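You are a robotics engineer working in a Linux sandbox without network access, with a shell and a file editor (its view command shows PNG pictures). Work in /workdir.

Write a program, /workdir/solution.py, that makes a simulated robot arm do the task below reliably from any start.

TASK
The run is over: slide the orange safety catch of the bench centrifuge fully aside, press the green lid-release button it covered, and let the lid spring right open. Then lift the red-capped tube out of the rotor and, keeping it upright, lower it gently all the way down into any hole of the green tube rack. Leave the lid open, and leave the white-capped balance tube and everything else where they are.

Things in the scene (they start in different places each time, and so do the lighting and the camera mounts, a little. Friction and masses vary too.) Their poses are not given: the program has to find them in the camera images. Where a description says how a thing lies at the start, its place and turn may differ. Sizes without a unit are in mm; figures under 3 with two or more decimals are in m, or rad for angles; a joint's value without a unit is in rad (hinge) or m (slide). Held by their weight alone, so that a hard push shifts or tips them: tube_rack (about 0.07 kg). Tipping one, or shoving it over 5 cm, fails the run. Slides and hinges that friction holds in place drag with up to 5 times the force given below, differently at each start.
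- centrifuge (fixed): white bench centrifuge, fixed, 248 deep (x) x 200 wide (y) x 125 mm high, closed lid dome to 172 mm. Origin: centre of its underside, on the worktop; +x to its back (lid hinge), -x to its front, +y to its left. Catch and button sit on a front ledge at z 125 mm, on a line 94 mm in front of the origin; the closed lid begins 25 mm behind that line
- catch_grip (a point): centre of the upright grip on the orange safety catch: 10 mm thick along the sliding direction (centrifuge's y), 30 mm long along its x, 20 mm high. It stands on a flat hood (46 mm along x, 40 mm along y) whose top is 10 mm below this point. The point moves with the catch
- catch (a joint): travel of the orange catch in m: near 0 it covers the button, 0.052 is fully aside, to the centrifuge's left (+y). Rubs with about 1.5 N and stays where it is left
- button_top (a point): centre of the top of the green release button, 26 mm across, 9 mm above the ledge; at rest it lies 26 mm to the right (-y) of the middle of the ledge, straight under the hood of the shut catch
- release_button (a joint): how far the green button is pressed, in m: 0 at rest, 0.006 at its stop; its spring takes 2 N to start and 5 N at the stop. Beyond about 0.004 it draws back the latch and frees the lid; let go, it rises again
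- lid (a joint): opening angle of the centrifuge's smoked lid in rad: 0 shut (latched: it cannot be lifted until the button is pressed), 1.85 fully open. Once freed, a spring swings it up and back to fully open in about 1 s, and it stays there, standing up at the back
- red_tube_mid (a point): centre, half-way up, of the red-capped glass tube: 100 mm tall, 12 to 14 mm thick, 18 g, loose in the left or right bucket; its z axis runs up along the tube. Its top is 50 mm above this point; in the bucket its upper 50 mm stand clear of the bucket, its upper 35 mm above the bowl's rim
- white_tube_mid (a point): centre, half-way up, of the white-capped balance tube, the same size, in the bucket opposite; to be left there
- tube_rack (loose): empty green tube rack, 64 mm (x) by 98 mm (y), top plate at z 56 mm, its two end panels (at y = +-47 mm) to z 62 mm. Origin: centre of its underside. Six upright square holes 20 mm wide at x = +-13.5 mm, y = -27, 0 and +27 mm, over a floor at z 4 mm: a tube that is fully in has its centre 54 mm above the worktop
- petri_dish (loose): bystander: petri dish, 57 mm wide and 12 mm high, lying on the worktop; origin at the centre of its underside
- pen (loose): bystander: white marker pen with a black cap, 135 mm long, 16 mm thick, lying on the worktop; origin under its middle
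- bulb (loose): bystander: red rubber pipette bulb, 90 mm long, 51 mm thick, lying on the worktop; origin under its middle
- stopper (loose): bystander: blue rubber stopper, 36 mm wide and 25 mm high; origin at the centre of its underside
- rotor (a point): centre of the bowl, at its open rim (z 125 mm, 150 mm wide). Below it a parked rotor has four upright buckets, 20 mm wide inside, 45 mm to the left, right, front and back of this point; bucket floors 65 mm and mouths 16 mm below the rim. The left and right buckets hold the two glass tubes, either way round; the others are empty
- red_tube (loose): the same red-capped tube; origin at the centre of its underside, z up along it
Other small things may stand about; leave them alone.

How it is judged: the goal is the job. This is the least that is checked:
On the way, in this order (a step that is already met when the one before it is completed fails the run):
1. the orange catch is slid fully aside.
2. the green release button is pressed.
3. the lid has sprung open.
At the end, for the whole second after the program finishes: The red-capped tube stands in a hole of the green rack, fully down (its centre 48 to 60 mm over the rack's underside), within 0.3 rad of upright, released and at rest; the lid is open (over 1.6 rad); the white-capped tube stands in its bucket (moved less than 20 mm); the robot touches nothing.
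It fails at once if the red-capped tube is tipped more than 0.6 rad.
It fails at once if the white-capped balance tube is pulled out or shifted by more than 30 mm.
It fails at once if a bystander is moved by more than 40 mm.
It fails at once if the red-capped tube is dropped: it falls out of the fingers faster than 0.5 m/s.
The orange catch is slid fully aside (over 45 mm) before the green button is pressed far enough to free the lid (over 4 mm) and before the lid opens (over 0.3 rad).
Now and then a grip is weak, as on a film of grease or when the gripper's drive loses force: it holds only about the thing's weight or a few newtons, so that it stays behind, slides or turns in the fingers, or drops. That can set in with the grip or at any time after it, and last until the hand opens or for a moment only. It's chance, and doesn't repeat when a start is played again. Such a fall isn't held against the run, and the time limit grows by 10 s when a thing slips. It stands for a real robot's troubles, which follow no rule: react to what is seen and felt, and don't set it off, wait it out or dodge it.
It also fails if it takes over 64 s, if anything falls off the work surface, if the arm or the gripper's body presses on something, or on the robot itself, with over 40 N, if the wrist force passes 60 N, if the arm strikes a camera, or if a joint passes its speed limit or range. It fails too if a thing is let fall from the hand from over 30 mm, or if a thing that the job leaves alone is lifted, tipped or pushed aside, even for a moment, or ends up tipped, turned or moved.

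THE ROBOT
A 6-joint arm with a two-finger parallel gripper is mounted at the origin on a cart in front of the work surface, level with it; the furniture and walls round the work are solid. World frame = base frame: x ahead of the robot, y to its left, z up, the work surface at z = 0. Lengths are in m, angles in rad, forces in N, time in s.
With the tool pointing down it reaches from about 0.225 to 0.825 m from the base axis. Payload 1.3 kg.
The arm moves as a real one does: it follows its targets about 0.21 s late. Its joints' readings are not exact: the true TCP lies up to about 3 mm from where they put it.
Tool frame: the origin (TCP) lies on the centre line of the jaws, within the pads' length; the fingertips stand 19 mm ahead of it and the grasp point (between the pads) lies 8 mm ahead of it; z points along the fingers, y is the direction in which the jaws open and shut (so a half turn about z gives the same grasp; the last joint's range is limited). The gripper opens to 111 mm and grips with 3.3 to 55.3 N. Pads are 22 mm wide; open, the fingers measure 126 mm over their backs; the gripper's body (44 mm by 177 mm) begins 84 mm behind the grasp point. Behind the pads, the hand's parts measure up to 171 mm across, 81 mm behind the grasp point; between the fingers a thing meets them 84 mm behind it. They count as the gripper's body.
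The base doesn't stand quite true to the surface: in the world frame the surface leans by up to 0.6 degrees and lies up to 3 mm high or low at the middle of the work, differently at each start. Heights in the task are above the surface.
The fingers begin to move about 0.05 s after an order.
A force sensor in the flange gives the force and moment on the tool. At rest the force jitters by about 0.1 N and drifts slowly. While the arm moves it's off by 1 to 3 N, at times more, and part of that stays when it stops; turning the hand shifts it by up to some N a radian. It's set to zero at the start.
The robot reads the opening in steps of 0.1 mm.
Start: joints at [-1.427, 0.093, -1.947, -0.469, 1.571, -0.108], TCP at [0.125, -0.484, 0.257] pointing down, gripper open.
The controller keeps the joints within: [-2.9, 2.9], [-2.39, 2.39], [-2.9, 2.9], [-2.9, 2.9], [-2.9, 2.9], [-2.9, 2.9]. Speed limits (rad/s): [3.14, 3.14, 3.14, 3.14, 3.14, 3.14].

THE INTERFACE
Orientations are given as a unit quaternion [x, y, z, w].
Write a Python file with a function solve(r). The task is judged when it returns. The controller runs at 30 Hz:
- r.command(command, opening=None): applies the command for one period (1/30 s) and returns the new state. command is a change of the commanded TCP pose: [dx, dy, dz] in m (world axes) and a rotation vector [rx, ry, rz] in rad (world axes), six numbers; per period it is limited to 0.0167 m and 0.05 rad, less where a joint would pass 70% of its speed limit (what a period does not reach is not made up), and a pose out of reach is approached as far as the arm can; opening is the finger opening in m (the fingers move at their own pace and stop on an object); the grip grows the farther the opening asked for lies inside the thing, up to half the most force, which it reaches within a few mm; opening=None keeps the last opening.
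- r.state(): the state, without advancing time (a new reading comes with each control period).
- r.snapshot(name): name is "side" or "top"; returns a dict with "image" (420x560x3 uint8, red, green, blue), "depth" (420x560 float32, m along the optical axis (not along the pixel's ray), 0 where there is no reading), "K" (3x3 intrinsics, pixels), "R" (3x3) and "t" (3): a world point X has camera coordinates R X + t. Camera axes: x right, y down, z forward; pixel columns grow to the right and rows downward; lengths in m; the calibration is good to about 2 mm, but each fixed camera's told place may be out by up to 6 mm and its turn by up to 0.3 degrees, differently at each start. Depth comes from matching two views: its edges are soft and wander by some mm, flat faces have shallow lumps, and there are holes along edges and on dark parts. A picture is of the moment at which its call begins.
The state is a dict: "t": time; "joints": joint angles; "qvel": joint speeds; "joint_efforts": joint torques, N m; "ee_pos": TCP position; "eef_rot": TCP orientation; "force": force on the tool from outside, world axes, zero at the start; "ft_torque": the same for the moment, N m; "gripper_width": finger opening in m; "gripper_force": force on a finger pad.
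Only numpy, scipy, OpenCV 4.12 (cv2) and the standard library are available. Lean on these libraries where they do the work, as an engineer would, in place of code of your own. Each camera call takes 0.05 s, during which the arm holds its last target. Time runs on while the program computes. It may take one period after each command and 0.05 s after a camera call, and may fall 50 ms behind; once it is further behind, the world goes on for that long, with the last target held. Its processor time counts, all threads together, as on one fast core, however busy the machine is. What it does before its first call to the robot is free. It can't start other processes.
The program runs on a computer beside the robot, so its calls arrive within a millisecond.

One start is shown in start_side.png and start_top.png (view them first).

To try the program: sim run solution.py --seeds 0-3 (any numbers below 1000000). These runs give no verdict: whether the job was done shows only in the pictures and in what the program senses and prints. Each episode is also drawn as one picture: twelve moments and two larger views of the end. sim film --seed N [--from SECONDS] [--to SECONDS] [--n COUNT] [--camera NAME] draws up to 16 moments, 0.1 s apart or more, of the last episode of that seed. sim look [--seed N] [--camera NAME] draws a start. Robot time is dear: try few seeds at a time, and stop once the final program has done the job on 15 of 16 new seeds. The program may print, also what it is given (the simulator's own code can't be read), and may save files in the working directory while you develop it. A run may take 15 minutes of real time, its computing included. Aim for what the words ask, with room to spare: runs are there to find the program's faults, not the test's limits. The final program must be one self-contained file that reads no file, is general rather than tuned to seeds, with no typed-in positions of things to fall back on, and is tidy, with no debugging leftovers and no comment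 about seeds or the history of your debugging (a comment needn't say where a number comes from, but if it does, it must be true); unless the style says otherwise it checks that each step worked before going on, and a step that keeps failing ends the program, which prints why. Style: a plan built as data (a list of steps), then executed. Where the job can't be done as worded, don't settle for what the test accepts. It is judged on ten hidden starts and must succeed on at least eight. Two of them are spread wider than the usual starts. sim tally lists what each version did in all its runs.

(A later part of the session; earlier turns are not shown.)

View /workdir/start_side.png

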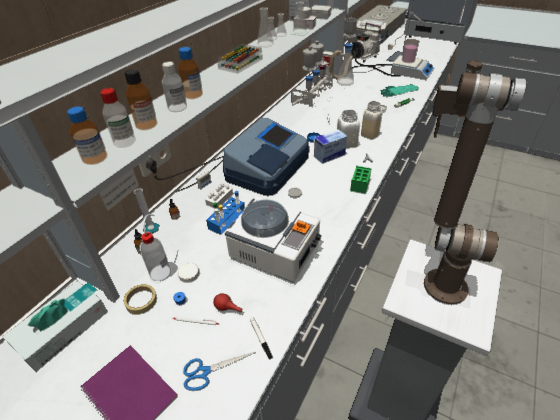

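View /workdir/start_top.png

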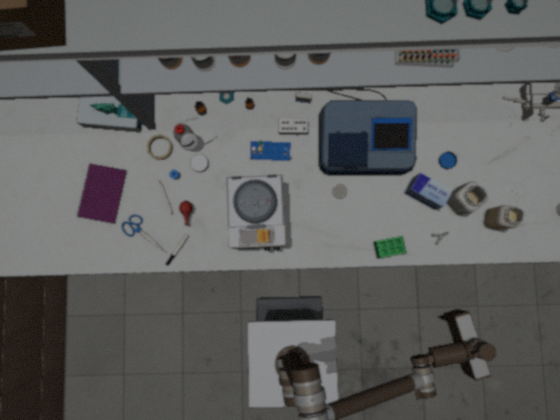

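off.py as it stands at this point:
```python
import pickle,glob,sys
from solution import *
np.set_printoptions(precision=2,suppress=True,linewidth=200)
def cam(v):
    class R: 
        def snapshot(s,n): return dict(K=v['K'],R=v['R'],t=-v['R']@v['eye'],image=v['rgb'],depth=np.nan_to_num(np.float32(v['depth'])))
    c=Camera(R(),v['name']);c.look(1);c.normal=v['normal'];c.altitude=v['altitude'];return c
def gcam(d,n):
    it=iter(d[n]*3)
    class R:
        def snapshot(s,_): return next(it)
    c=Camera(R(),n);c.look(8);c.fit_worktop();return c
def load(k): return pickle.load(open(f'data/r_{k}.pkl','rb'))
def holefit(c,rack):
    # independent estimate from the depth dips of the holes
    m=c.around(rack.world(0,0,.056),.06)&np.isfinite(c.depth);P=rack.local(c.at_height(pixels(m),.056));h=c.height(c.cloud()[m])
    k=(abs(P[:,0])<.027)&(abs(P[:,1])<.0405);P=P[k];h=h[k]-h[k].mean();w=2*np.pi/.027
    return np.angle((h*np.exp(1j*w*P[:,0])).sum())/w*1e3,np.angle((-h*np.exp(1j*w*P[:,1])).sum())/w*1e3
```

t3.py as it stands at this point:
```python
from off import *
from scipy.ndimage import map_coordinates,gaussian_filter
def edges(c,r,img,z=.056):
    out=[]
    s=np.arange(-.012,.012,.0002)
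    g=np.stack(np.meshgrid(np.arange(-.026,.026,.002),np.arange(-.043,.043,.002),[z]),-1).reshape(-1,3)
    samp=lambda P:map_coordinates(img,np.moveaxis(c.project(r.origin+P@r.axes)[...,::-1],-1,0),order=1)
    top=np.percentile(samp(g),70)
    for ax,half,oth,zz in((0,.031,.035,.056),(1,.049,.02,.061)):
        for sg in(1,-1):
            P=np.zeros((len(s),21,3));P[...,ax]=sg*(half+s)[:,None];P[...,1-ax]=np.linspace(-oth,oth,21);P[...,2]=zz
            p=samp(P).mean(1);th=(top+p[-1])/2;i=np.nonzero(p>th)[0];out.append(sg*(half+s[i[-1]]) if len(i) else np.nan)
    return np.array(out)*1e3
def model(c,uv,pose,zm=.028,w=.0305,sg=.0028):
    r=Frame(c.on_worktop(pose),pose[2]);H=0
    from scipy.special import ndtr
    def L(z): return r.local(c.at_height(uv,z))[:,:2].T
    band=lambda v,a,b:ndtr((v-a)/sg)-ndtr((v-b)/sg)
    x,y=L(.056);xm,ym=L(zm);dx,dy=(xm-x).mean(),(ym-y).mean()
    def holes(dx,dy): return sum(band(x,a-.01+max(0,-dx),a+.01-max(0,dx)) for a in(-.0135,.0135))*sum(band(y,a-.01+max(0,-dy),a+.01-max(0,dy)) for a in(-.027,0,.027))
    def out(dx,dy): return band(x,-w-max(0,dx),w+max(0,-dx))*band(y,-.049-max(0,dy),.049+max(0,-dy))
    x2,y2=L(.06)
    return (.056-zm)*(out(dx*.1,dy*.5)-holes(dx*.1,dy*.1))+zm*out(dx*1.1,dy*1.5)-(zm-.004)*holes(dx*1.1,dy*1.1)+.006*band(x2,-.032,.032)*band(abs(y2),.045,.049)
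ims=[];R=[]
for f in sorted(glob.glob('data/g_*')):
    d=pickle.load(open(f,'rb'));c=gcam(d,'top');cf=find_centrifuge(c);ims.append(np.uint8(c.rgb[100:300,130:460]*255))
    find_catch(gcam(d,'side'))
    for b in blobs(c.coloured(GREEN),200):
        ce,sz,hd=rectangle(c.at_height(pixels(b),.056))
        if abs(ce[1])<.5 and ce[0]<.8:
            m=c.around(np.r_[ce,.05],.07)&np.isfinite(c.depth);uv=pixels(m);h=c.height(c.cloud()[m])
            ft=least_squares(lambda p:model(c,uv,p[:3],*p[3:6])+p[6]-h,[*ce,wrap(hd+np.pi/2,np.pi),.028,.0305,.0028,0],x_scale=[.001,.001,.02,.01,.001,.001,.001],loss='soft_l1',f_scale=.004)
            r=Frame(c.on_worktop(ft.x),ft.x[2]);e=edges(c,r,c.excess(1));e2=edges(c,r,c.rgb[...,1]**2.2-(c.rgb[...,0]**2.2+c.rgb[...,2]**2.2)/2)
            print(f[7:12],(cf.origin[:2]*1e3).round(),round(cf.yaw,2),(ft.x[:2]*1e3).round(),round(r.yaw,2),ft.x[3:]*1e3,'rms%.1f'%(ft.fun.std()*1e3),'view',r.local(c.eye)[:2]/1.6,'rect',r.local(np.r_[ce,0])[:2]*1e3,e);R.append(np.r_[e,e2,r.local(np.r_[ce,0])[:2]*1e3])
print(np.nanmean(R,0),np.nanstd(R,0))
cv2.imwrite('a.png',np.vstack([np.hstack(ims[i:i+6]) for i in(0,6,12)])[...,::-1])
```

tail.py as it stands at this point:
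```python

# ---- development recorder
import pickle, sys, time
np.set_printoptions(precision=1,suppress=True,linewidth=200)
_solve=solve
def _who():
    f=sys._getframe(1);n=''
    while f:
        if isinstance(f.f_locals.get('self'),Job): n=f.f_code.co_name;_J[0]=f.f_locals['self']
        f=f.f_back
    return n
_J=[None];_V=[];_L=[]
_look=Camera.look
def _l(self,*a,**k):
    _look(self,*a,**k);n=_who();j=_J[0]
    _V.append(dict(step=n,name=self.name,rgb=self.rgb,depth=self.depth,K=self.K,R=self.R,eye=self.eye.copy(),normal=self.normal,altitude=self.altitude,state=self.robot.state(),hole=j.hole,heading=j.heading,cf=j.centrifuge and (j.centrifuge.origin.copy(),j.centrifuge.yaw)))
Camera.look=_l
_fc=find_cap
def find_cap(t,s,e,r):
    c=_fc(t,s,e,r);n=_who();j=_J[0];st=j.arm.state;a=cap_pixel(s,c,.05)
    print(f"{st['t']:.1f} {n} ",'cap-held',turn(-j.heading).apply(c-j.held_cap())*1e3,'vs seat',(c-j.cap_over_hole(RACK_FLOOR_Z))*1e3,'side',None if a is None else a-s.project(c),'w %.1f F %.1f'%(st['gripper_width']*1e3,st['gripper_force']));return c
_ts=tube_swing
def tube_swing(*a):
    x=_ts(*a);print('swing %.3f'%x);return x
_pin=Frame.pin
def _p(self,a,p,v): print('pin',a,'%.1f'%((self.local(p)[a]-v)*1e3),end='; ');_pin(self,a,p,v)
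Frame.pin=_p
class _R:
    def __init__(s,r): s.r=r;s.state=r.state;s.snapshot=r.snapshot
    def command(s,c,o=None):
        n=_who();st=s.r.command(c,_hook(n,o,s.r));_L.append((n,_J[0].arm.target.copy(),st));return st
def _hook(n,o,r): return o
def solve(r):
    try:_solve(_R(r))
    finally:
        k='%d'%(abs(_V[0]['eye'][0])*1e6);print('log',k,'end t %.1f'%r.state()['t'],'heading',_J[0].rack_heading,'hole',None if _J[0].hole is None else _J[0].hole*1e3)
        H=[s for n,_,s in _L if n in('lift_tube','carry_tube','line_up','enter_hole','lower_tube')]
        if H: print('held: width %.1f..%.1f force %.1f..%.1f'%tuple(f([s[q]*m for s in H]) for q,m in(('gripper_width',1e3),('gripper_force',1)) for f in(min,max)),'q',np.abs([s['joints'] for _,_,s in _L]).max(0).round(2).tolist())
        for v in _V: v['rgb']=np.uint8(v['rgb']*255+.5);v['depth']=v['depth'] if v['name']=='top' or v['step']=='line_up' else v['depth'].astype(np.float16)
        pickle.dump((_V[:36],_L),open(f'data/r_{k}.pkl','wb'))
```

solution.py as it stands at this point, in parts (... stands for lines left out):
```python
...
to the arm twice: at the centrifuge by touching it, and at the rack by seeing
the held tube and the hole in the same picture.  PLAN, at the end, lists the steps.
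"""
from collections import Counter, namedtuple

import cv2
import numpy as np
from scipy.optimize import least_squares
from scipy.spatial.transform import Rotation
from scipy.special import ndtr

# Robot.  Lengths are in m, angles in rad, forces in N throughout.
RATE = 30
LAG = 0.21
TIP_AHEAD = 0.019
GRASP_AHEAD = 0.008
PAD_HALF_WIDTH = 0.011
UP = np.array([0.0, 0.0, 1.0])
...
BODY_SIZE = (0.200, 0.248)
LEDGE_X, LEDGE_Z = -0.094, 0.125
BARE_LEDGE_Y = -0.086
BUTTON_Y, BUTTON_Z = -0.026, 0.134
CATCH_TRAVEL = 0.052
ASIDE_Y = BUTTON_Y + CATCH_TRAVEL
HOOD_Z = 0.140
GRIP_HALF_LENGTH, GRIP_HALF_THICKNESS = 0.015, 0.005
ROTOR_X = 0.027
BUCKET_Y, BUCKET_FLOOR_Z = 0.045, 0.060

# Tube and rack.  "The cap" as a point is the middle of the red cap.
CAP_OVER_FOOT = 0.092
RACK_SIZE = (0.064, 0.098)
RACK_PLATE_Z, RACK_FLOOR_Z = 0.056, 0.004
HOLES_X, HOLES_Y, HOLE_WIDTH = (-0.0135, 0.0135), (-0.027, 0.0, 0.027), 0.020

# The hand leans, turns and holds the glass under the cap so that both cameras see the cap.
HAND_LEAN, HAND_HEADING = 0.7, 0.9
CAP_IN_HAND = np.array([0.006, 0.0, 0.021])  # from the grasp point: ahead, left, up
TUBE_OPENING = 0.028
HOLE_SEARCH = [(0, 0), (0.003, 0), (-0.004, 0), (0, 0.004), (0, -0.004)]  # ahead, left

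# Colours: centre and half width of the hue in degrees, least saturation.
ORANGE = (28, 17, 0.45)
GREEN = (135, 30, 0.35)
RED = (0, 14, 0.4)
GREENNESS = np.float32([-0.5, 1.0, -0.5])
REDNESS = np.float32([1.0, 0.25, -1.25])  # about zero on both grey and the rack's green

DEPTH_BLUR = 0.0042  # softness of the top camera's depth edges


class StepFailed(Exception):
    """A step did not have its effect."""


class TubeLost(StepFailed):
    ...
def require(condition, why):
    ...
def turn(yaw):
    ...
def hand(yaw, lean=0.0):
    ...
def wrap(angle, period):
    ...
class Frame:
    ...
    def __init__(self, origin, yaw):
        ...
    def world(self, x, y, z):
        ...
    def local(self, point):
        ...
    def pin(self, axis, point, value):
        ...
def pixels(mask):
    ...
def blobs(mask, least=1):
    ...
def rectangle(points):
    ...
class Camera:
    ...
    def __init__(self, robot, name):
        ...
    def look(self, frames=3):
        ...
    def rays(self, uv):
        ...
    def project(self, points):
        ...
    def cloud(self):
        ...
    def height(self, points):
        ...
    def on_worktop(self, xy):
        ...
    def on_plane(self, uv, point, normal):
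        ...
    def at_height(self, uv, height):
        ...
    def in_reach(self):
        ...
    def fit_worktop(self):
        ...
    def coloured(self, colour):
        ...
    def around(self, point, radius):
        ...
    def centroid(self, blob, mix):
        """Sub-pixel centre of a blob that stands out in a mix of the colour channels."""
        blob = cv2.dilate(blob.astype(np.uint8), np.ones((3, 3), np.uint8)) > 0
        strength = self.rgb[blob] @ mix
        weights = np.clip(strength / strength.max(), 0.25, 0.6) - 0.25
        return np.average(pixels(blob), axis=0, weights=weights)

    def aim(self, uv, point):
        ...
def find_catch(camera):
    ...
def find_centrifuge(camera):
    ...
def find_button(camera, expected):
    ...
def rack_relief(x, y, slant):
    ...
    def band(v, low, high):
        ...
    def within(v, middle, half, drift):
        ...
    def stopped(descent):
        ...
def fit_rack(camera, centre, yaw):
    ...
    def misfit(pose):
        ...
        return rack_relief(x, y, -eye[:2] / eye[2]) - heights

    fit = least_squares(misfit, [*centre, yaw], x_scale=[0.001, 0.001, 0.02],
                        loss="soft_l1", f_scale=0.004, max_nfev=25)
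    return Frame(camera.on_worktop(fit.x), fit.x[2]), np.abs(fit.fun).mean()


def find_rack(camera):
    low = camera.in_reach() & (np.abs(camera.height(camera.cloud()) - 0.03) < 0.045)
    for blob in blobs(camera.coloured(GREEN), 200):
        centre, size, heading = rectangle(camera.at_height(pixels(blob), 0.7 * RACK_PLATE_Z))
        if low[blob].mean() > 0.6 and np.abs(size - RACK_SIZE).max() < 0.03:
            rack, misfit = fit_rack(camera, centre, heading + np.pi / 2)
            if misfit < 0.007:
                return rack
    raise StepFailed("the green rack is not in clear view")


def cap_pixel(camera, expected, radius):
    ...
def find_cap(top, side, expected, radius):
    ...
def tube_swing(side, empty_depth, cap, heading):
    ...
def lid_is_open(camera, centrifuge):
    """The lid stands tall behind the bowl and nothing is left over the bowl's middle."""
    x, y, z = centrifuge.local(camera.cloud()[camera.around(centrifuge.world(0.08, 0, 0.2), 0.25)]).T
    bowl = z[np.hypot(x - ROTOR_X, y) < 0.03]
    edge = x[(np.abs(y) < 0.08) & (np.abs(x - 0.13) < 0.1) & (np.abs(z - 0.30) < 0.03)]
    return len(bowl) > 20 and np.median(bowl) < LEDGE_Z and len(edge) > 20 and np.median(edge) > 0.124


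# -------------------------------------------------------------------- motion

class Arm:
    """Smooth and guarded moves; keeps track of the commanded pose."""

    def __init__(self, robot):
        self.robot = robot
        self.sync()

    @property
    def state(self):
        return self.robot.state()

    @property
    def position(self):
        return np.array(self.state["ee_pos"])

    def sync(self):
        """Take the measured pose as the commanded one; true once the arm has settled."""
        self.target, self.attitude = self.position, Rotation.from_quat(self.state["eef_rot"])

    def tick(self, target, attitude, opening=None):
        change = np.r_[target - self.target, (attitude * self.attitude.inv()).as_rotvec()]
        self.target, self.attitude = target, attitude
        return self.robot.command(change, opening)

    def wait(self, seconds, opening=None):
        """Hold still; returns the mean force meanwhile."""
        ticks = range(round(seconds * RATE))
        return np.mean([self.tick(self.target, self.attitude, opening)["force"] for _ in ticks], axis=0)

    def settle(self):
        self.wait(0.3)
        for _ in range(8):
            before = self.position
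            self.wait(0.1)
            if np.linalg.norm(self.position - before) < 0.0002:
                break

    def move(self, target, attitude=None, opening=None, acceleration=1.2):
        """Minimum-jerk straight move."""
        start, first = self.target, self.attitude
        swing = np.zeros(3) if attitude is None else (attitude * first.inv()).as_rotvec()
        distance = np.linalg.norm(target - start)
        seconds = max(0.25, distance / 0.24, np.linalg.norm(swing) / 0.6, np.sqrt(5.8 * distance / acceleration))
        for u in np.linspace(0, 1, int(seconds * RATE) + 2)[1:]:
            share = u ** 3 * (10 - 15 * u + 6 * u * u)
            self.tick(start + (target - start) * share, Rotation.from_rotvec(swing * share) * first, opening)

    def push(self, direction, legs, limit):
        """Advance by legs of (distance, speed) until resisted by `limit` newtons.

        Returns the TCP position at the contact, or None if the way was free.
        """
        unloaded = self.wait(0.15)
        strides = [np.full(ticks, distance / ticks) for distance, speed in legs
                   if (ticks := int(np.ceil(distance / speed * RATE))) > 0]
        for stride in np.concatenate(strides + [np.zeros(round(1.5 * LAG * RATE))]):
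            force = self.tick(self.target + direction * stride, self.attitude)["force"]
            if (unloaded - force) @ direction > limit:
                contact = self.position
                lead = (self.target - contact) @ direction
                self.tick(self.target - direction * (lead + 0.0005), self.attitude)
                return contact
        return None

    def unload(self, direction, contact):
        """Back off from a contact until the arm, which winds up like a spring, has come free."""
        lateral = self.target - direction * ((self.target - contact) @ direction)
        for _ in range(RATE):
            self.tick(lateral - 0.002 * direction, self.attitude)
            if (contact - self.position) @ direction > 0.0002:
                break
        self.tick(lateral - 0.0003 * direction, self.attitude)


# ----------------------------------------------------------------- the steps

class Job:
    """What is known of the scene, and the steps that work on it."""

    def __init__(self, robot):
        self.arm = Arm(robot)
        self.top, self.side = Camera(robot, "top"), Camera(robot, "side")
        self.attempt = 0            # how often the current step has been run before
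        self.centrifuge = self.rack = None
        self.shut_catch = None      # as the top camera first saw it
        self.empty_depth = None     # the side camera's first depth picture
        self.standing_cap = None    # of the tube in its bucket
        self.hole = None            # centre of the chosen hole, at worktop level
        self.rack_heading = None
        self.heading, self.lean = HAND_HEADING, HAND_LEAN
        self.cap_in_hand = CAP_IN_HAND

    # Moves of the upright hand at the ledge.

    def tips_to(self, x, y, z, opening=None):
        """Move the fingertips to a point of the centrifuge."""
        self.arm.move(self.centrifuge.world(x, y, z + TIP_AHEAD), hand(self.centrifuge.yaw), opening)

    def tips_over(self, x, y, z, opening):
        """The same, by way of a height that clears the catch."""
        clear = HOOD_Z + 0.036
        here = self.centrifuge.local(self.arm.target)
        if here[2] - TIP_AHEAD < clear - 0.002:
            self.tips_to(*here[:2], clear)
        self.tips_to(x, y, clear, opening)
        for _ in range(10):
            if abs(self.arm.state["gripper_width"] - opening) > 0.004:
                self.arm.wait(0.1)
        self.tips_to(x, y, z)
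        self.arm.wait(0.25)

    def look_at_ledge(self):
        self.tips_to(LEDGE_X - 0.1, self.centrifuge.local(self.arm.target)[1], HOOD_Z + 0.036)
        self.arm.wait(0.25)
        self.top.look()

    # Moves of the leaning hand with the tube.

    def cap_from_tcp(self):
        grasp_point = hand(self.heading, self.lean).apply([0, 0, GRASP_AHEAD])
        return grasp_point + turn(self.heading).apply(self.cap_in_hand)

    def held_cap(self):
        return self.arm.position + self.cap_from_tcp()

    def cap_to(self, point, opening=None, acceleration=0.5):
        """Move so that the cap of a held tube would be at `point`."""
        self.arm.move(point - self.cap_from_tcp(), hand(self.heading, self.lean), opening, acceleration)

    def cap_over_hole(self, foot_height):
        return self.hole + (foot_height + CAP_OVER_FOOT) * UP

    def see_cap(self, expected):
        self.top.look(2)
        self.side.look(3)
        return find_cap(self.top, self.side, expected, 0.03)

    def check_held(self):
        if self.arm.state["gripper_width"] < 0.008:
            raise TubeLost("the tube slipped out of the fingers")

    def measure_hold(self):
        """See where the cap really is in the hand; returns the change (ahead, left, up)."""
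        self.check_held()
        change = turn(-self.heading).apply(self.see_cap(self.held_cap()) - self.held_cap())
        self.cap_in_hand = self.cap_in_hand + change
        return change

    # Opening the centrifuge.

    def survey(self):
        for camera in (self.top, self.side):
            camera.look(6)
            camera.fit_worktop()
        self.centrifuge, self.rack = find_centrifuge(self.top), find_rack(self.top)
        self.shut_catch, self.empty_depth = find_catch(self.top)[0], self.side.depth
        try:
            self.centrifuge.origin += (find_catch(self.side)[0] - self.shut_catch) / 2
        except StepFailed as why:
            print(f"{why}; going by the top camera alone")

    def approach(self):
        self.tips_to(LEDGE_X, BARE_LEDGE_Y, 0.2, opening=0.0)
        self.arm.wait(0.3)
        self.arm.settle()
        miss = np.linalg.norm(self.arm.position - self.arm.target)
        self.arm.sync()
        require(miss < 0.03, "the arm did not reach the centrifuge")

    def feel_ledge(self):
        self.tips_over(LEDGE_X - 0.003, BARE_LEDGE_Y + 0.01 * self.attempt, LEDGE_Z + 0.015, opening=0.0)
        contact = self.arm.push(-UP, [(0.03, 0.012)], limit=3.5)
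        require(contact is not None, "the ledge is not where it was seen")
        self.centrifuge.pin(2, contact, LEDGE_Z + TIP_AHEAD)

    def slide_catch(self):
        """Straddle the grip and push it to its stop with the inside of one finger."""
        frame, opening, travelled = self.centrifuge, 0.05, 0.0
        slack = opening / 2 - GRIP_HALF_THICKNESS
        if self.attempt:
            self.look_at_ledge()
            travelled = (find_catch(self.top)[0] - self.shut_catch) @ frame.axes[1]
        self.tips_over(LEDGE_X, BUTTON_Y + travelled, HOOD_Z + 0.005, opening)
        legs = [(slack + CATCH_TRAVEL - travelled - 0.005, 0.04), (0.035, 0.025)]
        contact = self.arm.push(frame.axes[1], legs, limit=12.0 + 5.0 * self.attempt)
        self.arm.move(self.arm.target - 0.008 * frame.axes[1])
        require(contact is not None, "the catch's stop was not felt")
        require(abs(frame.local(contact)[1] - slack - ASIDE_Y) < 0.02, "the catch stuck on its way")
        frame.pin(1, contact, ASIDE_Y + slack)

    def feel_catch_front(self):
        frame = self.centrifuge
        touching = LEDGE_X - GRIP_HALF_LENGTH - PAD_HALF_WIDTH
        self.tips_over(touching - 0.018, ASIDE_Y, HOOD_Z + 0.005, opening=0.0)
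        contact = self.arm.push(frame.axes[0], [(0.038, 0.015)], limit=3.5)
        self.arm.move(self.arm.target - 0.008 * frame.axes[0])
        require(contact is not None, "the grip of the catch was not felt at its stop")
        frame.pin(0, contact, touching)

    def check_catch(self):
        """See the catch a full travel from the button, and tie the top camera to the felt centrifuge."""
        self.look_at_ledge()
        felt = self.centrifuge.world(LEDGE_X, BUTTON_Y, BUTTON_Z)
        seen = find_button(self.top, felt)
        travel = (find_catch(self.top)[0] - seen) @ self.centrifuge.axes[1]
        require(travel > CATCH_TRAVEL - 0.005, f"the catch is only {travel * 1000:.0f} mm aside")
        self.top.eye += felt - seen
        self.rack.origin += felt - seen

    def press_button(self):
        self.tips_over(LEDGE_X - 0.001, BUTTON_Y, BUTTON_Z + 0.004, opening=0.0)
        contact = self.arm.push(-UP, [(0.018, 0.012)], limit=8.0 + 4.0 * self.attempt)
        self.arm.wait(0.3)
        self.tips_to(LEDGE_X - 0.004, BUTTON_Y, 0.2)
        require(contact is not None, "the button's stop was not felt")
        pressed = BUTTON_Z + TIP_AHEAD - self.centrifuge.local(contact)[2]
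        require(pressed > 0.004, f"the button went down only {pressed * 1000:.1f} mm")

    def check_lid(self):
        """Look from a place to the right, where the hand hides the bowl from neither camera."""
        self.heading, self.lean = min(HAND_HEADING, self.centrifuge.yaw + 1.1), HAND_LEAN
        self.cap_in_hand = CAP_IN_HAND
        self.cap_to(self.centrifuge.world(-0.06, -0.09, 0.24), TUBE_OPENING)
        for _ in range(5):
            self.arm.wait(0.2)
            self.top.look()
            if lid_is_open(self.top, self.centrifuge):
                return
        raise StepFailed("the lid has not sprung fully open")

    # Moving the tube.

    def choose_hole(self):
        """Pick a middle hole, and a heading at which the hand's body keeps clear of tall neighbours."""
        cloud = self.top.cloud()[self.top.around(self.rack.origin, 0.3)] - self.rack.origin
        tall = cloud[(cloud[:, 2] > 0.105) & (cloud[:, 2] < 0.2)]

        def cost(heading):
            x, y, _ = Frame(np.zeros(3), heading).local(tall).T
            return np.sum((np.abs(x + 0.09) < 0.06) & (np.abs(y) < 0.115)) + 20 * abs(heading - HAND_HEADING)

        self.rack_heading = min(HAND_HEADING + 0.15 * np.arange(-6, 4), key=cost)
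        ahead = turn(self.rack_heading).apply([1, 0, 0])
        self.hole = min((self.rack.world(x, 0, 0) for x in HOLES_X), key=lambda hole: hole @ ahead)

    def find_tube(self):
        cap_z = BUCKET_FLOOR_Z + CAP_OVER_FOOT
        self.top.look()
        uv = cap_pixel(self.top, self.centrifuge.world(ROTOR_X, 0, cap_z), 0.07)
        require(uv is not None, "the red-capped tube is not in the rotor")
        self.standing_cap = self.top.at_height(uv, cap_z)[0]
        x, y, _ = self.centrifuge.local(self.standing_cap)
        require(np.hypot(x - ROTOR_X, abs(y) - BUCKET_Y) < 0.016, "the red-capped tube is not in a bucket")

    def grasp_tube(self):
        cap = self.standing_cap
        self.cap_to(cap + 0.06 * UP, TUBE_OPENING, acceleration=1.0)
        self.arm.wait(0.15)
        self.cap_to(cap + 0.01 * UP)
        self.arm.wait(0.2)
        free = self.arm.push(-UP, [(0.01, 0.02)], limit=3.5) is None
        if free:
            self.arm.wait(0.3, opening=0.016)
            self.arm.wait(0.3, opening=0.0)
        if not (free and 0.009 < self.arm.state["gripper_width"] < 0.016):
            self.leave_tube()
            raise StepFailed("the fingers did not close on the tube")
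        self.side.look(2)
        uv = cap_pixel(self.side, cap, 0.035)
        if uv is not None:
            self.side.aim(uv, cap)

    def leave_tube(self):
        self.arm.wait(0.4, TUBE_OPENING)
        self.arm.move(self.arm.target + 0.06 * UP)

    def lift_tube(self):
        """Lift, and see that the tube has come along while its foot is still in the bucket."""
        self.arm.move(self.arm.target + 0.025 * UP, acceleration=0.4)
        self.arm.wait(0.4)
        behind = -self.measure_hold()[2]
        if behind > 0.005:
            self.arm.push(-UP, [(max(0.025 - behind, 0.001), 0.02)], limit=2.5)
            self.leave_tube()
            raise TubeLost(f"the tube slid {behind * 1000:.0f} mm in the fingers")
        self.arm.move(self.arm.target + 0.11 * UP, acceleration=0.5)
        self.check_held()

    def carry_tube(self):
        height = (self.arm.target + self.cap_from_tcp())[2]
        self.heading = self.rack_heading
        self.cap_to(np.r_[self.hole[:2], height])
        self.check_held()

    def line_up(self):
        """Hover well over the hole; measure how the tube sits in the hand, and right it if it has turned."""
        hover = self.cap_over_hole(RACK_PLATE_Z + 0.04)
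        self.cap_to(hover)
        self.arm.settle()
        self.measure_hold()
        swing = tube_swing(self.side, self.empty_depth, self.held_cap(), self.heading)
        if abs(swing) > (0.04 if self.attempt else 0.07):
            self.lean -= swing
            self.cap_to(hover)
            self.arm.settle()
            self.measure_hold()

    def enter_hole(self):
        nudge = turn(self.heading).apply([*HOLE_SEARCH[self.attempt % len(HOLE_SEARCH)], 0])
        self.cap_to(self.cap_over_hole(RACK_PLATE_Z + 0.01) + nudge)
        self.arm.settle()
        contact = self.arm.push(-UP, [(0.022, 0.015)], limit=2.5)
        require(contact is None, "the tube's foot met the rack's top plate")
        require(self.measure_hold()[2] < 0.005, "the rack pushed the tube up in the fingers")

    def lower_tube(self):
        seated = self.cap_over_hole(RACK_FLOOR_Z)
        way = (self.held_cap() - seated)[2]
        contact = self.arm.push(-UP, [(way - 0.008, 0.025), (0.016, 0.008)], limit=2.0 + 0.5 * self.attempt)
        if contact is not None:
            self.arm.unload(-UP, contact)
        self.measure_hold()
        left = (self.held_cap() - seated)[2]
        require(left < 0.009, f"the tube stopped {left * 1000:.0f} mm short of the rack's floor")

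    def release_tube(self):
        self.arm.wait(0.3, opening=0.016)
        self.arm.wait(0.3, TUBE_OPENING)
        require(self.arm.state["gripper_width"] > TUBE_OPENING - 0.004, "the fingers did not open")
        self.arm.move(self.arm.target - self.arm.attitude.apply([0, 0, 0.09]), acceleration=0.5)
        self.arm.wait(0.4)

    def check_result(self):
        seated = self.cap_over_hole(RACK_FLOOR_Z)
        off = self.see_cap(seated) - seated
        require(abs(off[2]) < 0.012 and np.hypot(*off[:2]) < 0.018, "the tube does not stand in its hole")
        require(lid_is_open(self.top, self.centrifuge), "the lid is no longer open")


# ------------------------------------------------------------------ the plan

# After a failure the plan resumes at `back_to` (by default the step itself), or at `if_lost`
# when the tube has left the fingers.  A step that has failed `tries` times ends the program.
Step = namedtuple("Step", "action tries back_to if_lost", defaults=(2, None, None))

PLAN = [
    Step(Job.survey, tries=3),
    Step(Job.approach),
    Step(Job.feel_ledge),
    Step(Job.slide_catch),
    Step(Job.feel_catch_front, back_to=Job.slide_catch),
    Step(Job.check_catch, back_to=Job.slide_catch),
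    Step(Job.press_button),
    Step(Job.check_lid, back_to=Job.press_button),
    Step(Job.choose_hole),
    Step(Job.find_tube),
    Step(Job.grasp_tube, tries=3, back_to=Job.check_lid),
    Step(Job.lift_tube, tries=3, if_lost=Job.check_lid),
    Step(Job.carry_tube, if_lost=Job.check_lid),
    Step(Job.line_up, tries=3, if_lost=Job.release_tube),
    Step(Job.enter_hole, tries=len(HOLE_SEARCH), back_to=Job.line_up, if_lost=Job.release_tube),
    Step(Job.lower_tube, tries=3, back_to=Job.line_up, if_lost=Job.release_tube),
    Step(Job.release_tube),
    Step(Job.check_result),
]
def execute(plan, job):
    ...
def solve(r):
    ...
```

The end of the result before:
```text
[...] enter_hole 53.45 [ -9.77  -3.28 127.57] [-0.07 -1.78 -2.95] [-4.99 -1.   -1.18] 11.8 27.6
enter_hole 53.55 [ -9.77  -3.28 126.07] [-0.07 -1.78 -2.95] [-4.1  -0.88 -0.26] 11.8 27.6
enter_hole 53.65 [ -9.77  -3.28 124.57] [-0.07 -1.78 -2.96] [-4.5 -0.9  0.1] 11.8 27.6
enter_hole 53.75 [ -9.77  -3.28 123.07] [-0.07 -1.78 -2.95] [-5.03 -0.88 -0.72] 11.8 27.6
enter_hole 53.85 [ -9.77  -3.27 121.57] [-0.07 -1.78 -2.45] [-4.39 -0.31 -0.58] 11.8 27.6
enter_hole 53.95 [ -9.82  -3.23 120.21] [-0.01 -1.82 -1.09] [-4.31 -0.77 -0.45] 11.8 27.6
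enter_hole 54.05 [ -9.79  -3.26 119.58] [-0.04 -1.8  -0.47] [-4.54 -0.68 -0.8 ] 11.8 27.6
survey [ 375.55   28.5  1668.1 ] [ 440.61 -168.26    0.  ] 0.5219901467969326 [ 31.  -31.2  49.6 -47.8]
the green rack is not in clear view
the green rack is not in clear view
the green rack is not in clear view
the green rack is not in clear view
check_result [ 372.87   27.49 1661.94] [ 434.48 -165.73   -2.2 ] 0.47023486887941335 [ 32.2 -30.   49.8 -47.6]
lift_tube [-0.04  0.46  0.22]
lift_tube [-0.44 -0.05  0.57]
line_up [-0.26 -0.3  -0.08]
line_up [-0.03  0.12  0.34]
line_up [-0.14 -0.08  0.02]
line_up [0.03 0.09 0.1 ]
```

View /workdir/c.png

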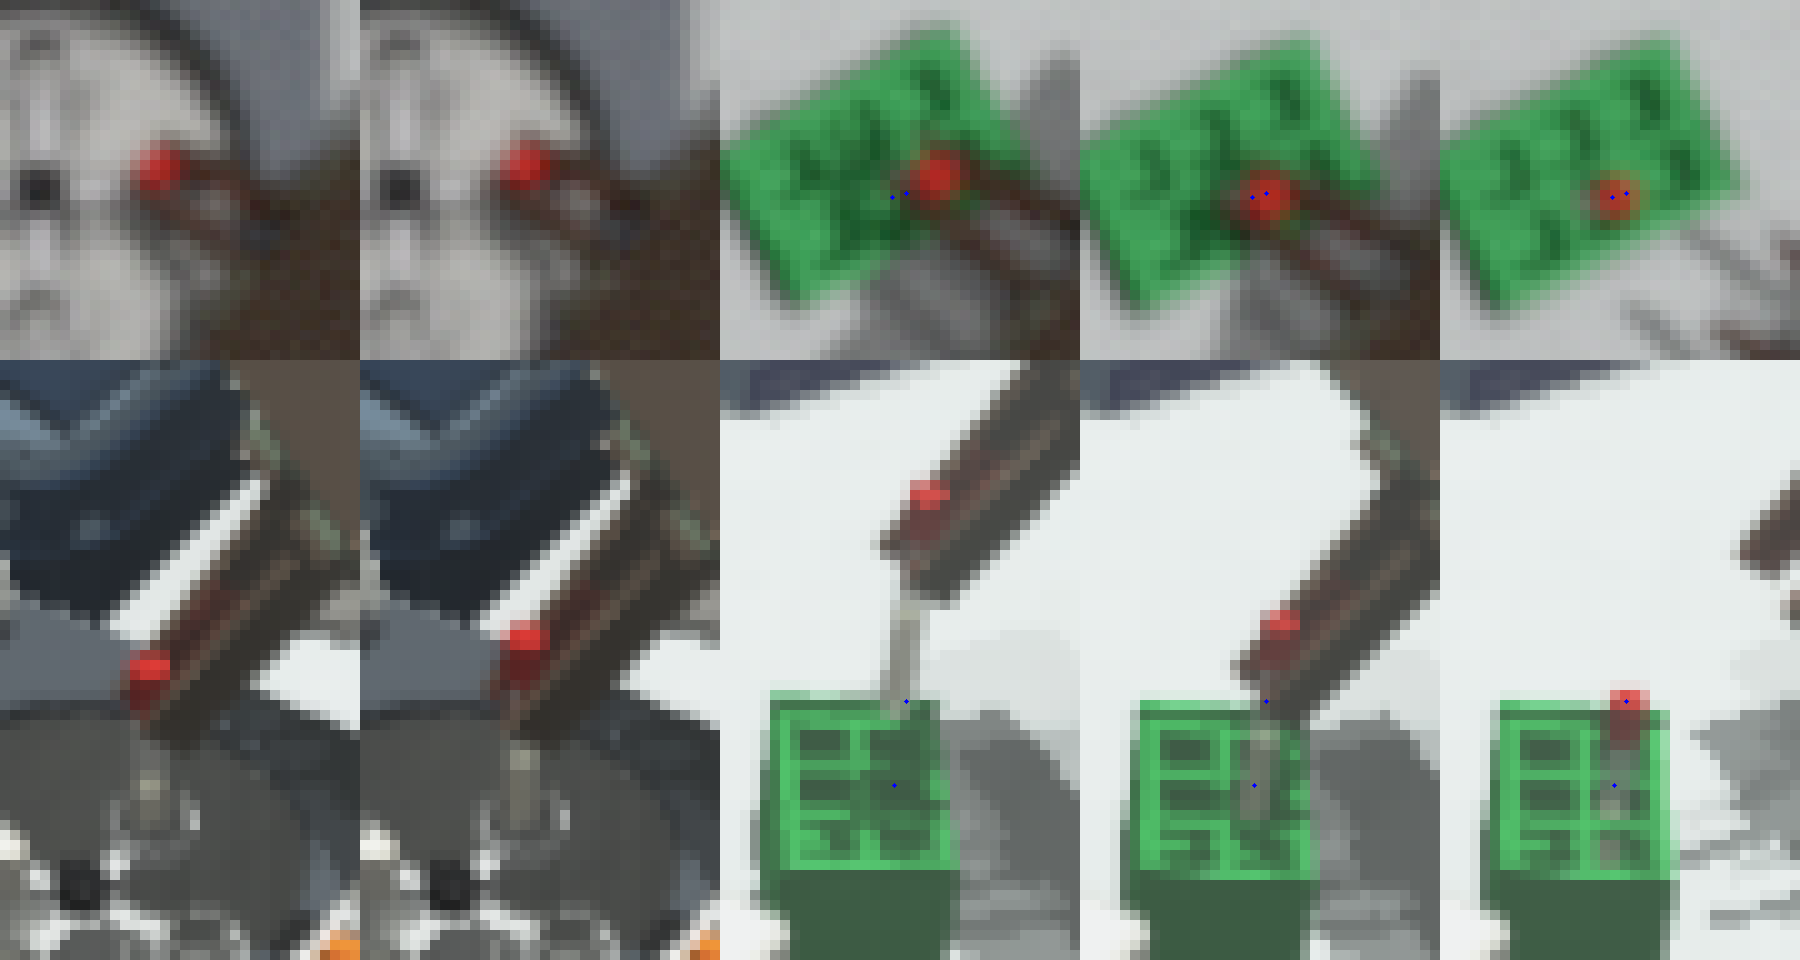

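```bash
cd /workdir; cat > t7.py <<'E'
from off import *
V,L=load(375550);h=V[-1]['hole']
prev=None
for i,(n,p,s) in enumerate(L):
    if prev=='enter_hole' and n=='line_up':
        for n2,p2,s2 in L[i-7:i+14:2]:print(n2,round(s2['t'],2),(s2['ee_pos']-h)*1e3,s2['force'],s2['ft_torque'])
        print()
    prev=n
rows=[]
for n in('top','side'):
    row=[]
    for v in [v for v in V if v['name']==n and v['step'] in('survey','line_up','enter_hole')]:
        c=cam([w for w in V if w['name']==n][-1]);cx,cy=c.project(h+[.005,0,.06]).astype(int)
        im=cv2.resize(np.uint8(np.clip(v['rgb'][cy-20:cy+16,cx-16:cx+16]*(1.5 if n=='top' else 1.),0,255)),None,fx=10,fy=10,interpolation=cv2.INTER_NEAREST)
        cv2.circle(im,tuple(int(x) for x in (c.project(h+[0,0,.056])-[cx-16,cy-20]+.5)*10),2,(255,0,255),-1)
        row.append(im)
    rows.append(np.hstack(row))
cv2.imwrite('d.png',np.vstack(rows)[...,::-1])
for k in(375550,378550,358969,394036):
    V,L=load(k);prev=None;print(k,end=' ')
    for st in('feel_ledge','press_button','grasp_tube','enter_hole'):
        X=[(p-s['ee_pos'])*1e3 for n,p,s in L if n==st];print(st,X[{'feel_ledge':-6,'press_button':-45}.get(st,-1)],end=' ')
    print()
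E
python3 t7.py
```

View /workdir/d.png

```text
enter_hole 41.93 [ -6.73  -5.78 134.4 ] [-3.54 -0.61 -1.94] [-0.33  0.31  0.07]
enter_hole 42.0 [ -6.44  -5.76 133.79] [-4.62 -0.84 -0.48] [-0.19  0.27  0.13]
enter_hole 42.07 [ -5.71  -6.03 133.76] [-4.87 -1.33  1.21] [-0.01  0.17  0.14]
enter_hole 42.13 [ -5.05  -6.27 133.68] [-5.01 -1.1   3.44] [0.12 0.07 0.18]
line_up 42.2 [ -4.71  -6.17 133.75] [-4.45 -1.14  2.42] [0.06 0.04 0.12]
line_up 42.27 [ -4.78  -6.18 133.75] [-5.19 -1.64  3.19] [0.02 0.02 0.1 ]
line_up 42.33 [ -5.32  -5.99 133.64] [-4.82 -2.07  3.75] [ 0.09 -0.13  0.07]
line_up 42.4 [ -7.22  -6.02 133.57] [-4.03 -0.57  1.68] [ 0.01 -0.1   0.02]
line_up 42.47 [-12.55  -5.65 130.68] [-4.63 -0.37 -3.95] [-0.47  0.42  0.11]
line_up 42.53 [-12.05  -4.92 135.57] [-3.7   0.42 -1.2 ] [-0.21  0.21  0.09]
line_up 42.6 [-10.57  -5.73 142.74] [-2.34 -0.31 -1.35] [-0.3   0.25  0.05]

enter_hole 45.65 [ -4.88  -3.29 135.41] [-3.15 -1.48 -1.44] [-0.33  0.31  0.08]
enter_hole 45.72 [ -4.87  -3.29 134.42] [-3.66 -0.14 -1.73] [-0.33  0.31  0.09]
enter_hole 45.78 [ -4.37  -3.25 134.05] [-4.46 -0.51  0.17] [-0.16  0.25  0.11]
enter_hole 45.85 [ -3.68  -3.43 133.98] [-5.01 -1.52  2.63] [0.01 0.14 0.16]
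line_up 45.92 [ -3.36  -3.52 133.96] [-4.35 -1.02  2.56] [0.04 0.06 0.1 ]
line_up 45.98 [ -3.37  -3.5  133.95] [-5.28 -0.99  2.59] [0.06 0.07 0.12]
line_up 46.05 [ -3.51  -3.06 133.92] [-3.69 -1.77  2.64] [-0.06 -0.05  0.  ]
line_up 46.12 [ -5.    -2.47 133.91] [-3.27 -1.03  1.76] [-0.05 -0.05  0.01]
line_up 46.18 [ -7.75  -2.1  134.05] [-4.36  0.35 -0.28] [-0.23  0.2   0.09]
line_up 46.25 [ -9.43  -1.09 136.42] [-3.9  -0.87 -3.11] [-0.36  0.36  0.12]
line_up 46.32 [ -8.56  -1.55 142.92] [-4.33 -0.49 -2.4 ] [-0.36  0.3   0.09]

enter_hole 49.4 [ -8.97  -8.69 134.87] [-3.31 -0.97 -0.97] [-0.31  0.3   0.06]
enter_hole 49.47 [ -8.94  -8.67 133.91] [-4.15 -0.78 -0.3 ] [-0.28  0.32  0.11]
enter_hole 49.53 [ -8.27  -8.76 133.78] [-4.9  -0.76  0.25] [-0.11  0.22  0.13]
enter_hole 49.6 [ -7.61  -8.99 133.69] [-5.11 -0.4   2.89] [0.1  0.08 0.18]
line_up 49.67 [ -7.29  -8.99 133.67] [-4.95 -0.26  2.68] [0.07 0.02 0.14]
line_up 49.73 [ -7.27  -8.91 133.67] [-3.95 -1.08  3.15] [0.08 0.02 0.11]
line_up 49.8 [ -7.6   -8.56 133.57] [-3.31 -1.58  3.75] [ 0.01 -0.02  0.05]
line_up 49.87 [ -9.41  -8.3  133.21] [-1.24 -1.05  1.47] [-0.08 -0.01  0.01]
line_up 49.93 [-13.56  -7.24 131.31] [-4.43 -0.1  -3.4 ] [-0.25  0.33  0.15]
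line_up 50.0 [-12.85  -7.46 136.65] [-4.08 -1.85 -1.95] [-0.43  0.38  0.09]
line_up 50.07 [-11.69  -7.49 143.27] [-5.36 -1.45 -2.21] [-0.37  0.35  0.12]

375550 feel_ledge [-0.07 -0.07 -2.38] press_button [-0.18 -1.84 -2.47] grasp_tube [-0.09 -1.83 -0.08] enter_hole [-0.06 -1.79 -0.28] 
378550 feel_ledge [-0.17 -0.65 -2.36] press_button [-0.2  -0.82 -2.75] grasp_tube [-0.14 -0.78 -0.08] enter_hole [-0.1  -0.87 -0.25] 
358969 feel_ledge [-0.04 -0.06 -2.37] press_button [-0.12 -0.09 -2.68] grasp_tube [ 0.07 -0.36 -0.1 ] enter_hole [-0.08 -0.15 -0.3 ] 
394036 feel_ledge [-0.01 -0.55 -2.35] press_button [-0.13 -0.38 -2.61] grasp_tube [-0.03 -0.41 -0.05] enter_hole [ 0.04 -0.49 -0.26]
```

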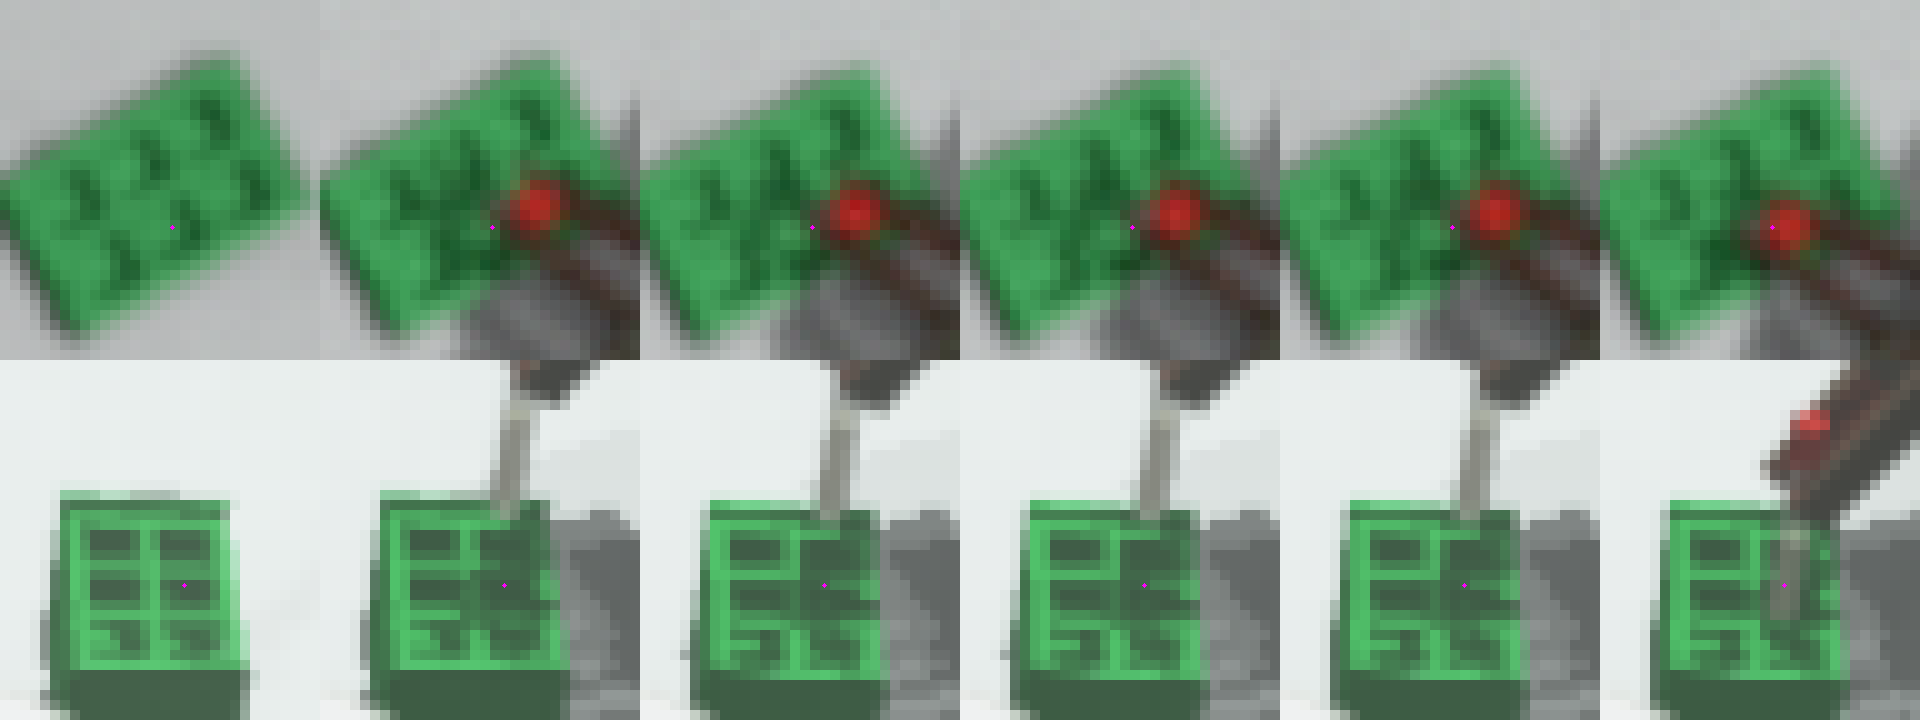

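```bash
cd /workdir; python3 - <<'E'
s=open('solution.py').read()
def rep(a,b):
    global s
    assert s.count(a)==1,(s.count(a),a)
    s=s.replace(a,b)
rep("from scipy.optimize","from scipy.ndimage import map_coordinates\nfrom scipy.optimize")
rep('''"The cap" as a point is the middle of the red cap.
CAP_OVER_FOOT = 0.092''','''"The cap" as a point is the centre of the red seen from above, just under the top.
CAP_OVER_FOOT = 0.096''')
rep("[0.006, 0.0, 0.021]","[0.006, 0.0, 0.024]")
rep("RACK_PLATE_Z, RACK_FLOOR_Z = 0.056, 0.004","RACK_PANEL_Z, RACK_PLATE_Z, RACK_FLOOR_Z = 0.062, 0.056, 0.004")
rep("[1.0, 0.25, -1.25]","[1.0, 0.15, -1.15]")
rep("DEPTH_BLUR = 0.0042","GAMMA = 2.2  # undone for sub-pixel work, or blurred edges would shift towards dark neighbours\nDEPTH_BLUR = 0.0042")
rep('''        strength = self.rgb[blob] @ mix
        weights = np.clip(strength / strength.max(), 0.25, 0.6) - 0.25
''','''        strength = self.rgb[blob] ** GAMMA @ mix
        weights = np.maximum(strength - 0.25 * strength.max(), 0)
''')
rep("def find_rack(camera):",'''def rack_edge_offset(camera, rack):
    """How far the colour picture puts the rack from a pose, by the two top edges that face away."""
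    green = camera.rgb ** GAMMA @ GREENNESS
    outward, along = np.arange(-0.008, 0.012, 0.0002), np.linspace(-0.7, 0.7, 21)
    offset = np.zeros(3)
    for axis, z in ((0, RACK_PLATE_Z), (1, RACK_PANEL_Z)):
        away = -np.copysign(1, rack.local(camera.eye)[axis]) * rack.axes[axis]
        edge = rack.world(0, 0, z) + np.outer(along * RACK_SIZE[1 - axis] / 2, rack.axes[1 - axis])
        uv = camera.project(edge + np.outer(RACK_SIZE[axis] / 2 + outward, away)[:, None])
        profile = map_coordinates(green, [uv[..., 1], uv[..., 0]], order=1).mean(axis=1)
        beyond = outward[profile >= (profile.max() + profile[-1]) / 2][-1]
        if abs(beyond) < 0.004:
            offset += beyond * away
    return offset


def find_rack(camera):''')
rep('''            if misfit < 0.007:
''','''            if misfit < 0.009:
                rack.origin += 0.65 * rack_edge_offset(camera, rack)
''')
rep('''    def move(self, target, attitude=None''','''    def trim(self):
        """Settle, then take out what sideways error the joints' friction has left."""
        self.settle()
        for _ in range(2):
            goal = self.target
            if np.linalg.norm((goal - self.position)[:2]) < 0.0007:
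                break
            self.target = np.r_[self.position[:2], goal[2]]
            self.tick(goal, self.attitude)
            self.settle()

    def move(self, target, attitude=None''')
rep('''        return self.hole + (foot_height + CAP_OVER_FOOT) * UP''','''        """Where the cap is when the tube, square to the worktop, has its foot on the hole's axis."""
        return self.hole + foot_height * UP + CAP_OVER_FOOT * self.top.normal''')
rep('''        self.cap_to(cap + 0.01 * UP)
        self.arm.wait(0.2)
''','''        self.cap_to(cap + 0.01 * UP)
        self.arm.trim()
''')
rep('''        ahead = turn(self.rack_heading).apply([1, 0, 0])
        self.hole = min((self.rack.world(x, 0, 0) for x in HOLES_X), key=lambda hole: hole @ ahead)
''','')
rep('''        self.hole = None            # centre of the chosen hole, at worktop level
''','')
rep('''    def cap_over_hole(''','''    @property
    def hole(self):
        """The middle hole of the row nearer the robot, at worktop level."""
        return min((self.rack.world(x, 0, 0) for x in HOLES_X), key=np.linalg.norm)

    def cap_over_hole(''')
rep("Pick a middle hole, and a heading at which the hand's body keeps clear of tall neighbours.","Pick a heading at which the hand's body keeps clear of the rack's tall neighbours.")
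s=s.replace("choose_hole","choose_heading")
rep('''    def line_up(self):''','''    def find_rack_again(self):
        """A missed hole can shift the rack: draw back out of the top camera's way and look."""
        raised = self.cap_over_hole(0.14)
        self.cap_to(raised, acceleration=1.0)
        self.cap_to(raised - turn(self.heading).apply([0.06, 0, 0]), acceleration=1.0)
        self.arm.wait(0.2)
        self.top.look(5)
        self.cap_to(raised, acceleration=1.0)
        try:
            self.rack = find_rack(self.top)
        except StepFailed as why:
            print(f"{why}; going by where it was last seen")

    def line_up(self):''')
rep('''        hover = self.cap_over_hole(RACK_PLATE_Z + 0.04)
''','''        if self.attempt:
            self.find_rack_again()
        hover = self.cap_over_hole(RACK_PLATE_Z + 0.04)
''')
rep('''        self.arm.settle()
        contact = self.arm.push(-UP, [(0.022, 0.015)], limit=2.5)
        require(contact is None, "the tube's foot met the rack's top plate")
''','''        self.arm.trim()
        contact = self.arm.push(-UP, [(0.016, 0.011), (0.006, 0.02)], limit=2.2)
        if contact is not None:
            self.arm.unload(-UP, contact)
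            raise StepFailed("the tube's foot met the rack's top plate")
''')
rep("[(0, 0), (0.003, 0), (-0.004, 0), (0, 0.004), (0, -0.004)]","[(0, 0), (-0.0025, 0), (0.0025, 0), (0, 0.003), (0, -0.003)]")
open('solution.py','w').write(s)
t=open('tail.py').read()
t=t.replace("hole=j.hole,","hole=j.hole if j.rack else None,").replace("None if _J[0].hole is None","None if _J[0].rack is None")
t=t.replace("        H=[s for","""        try:j=_J[0];k2=fit_rack(j.top,j.rack.origin[:2],j.rack.yaw)[0];print('rack end',(k2.origin+.65*rack_edge_offset(j.top,k2)-j.rack.origin)*1e3,'%.3f'%(k2.yaw-j.rack.yaw))
        except Exception as e:print(e)
        H=[s for""")
open('tail.py','w').write(t)
E
cat > t8.py <<'E'
from off import *
import solution
R=[]
for f in sorted(glob.glob('data/g_*')):
    c=gcam(pickle.load(open(f,'rb')),'top');r=find_rack(c)
    r,m=fit_rack(c,r.origin[:2],wrap(r.yaw,np.pi));R.append(r.axes@rack_edge_offset(c,r)*1e3)
    j=Job.__new__(Job);j.top=c;j.rack=r;j.choose_heading();print(R[-1][:2],round(j.rack_heading,2),end=' | ')
print('\n',np.mean(R,0),np.std(R,0))
for k in(375550,378550,358969,394036):
    V,L=load(k);print(k,V[-2]['normal']*96)
    for a,b in zip(V,V[1:]):
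        if a['name']=='top' and b['name']=='side' and a['step'] in('lift_tube','line_up','enter_hole','lower_tube'):
            e=a['state']['ee_pos']+hand(a['heading'],.7).apply([0,0,.008])+turn(a['heading']).apply([.006,0,.021])
            print('  ',a['step'],turn(-a['heading']).apply(find_cap(cam(a),cam(b),e,.03)-e)*1e3)
E
python3 t8.py
```

```text
[-1.2 -0.2] 0.9 | [0.8 0.4] 0.9 | [0.8 1.4] 0.9 | [ 0.4 -0.2] 0.9 | [-2.  -0.4] 0.9 | [-0.8  1.6] 0.9 | [-1.6  1. ] 0.9 | [0.8 0.6] 0.9 | [1.2 0.8] 0.9 | [0.4 1. ] 0.9 | [0.4 0.4] 0.9 | [-0.4  0.4] 0.9 | [-1. -1.] 0.9 | [-0.2  0.6] 0.9 | [0.4 0.2] 0.9 | [-1.4  0.6] 0.9 | [-0.  -1.2] 0.9 | [1.  0.8] 0.9 | 
 [-0.13  0.38  0.  ] [0.96 0.73 0.  ]
375550 [-1.   -0.87 96.  ]
   lift_tube [ 2.32  0.72 -9.47]
   lift_tube [-1.1   0.75  2.72]
   line_up [-0.54 -0.65  2.86]
   line_up [-0.73 -0.46  3.13]
   line_up [-0.8  -0.34  3.07]
   line_up [-0.67 -0.43  2.96]
   enter_hole [-0.31 -0.73  3.06]
   lower_tube [-0.65 -1.1   2.23]
378550 [ 0.43  0.11 96.  ]
   lift_tube [-0.97  1.8   7.83]
   line_up [ 0.49 -0.    7.14]
   enter_hole [ 0.34 -0.43  6.86]
   lower_tube [ 0.2  -0.46  6.84]
358969 [-0.07 -0.87 96.  ]
   lift_tube [-0.81 -0.43  1.77]
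   line_up [-2.03 -1.24  1.11]
   enter_hole [-2.06 -1.47  1.18]
   lower_tube [-2.26 -1.77  0.61]
394036 [ 0.77  0.16 96.  ]
   lift_tube [-0.15  0.12  2.71]
   line_up [-0.92  0.52  3.14]
   enter_hole [-1.16  0.38  2.  ]
   lower_tube [-1.04  0.76  3.25]
```

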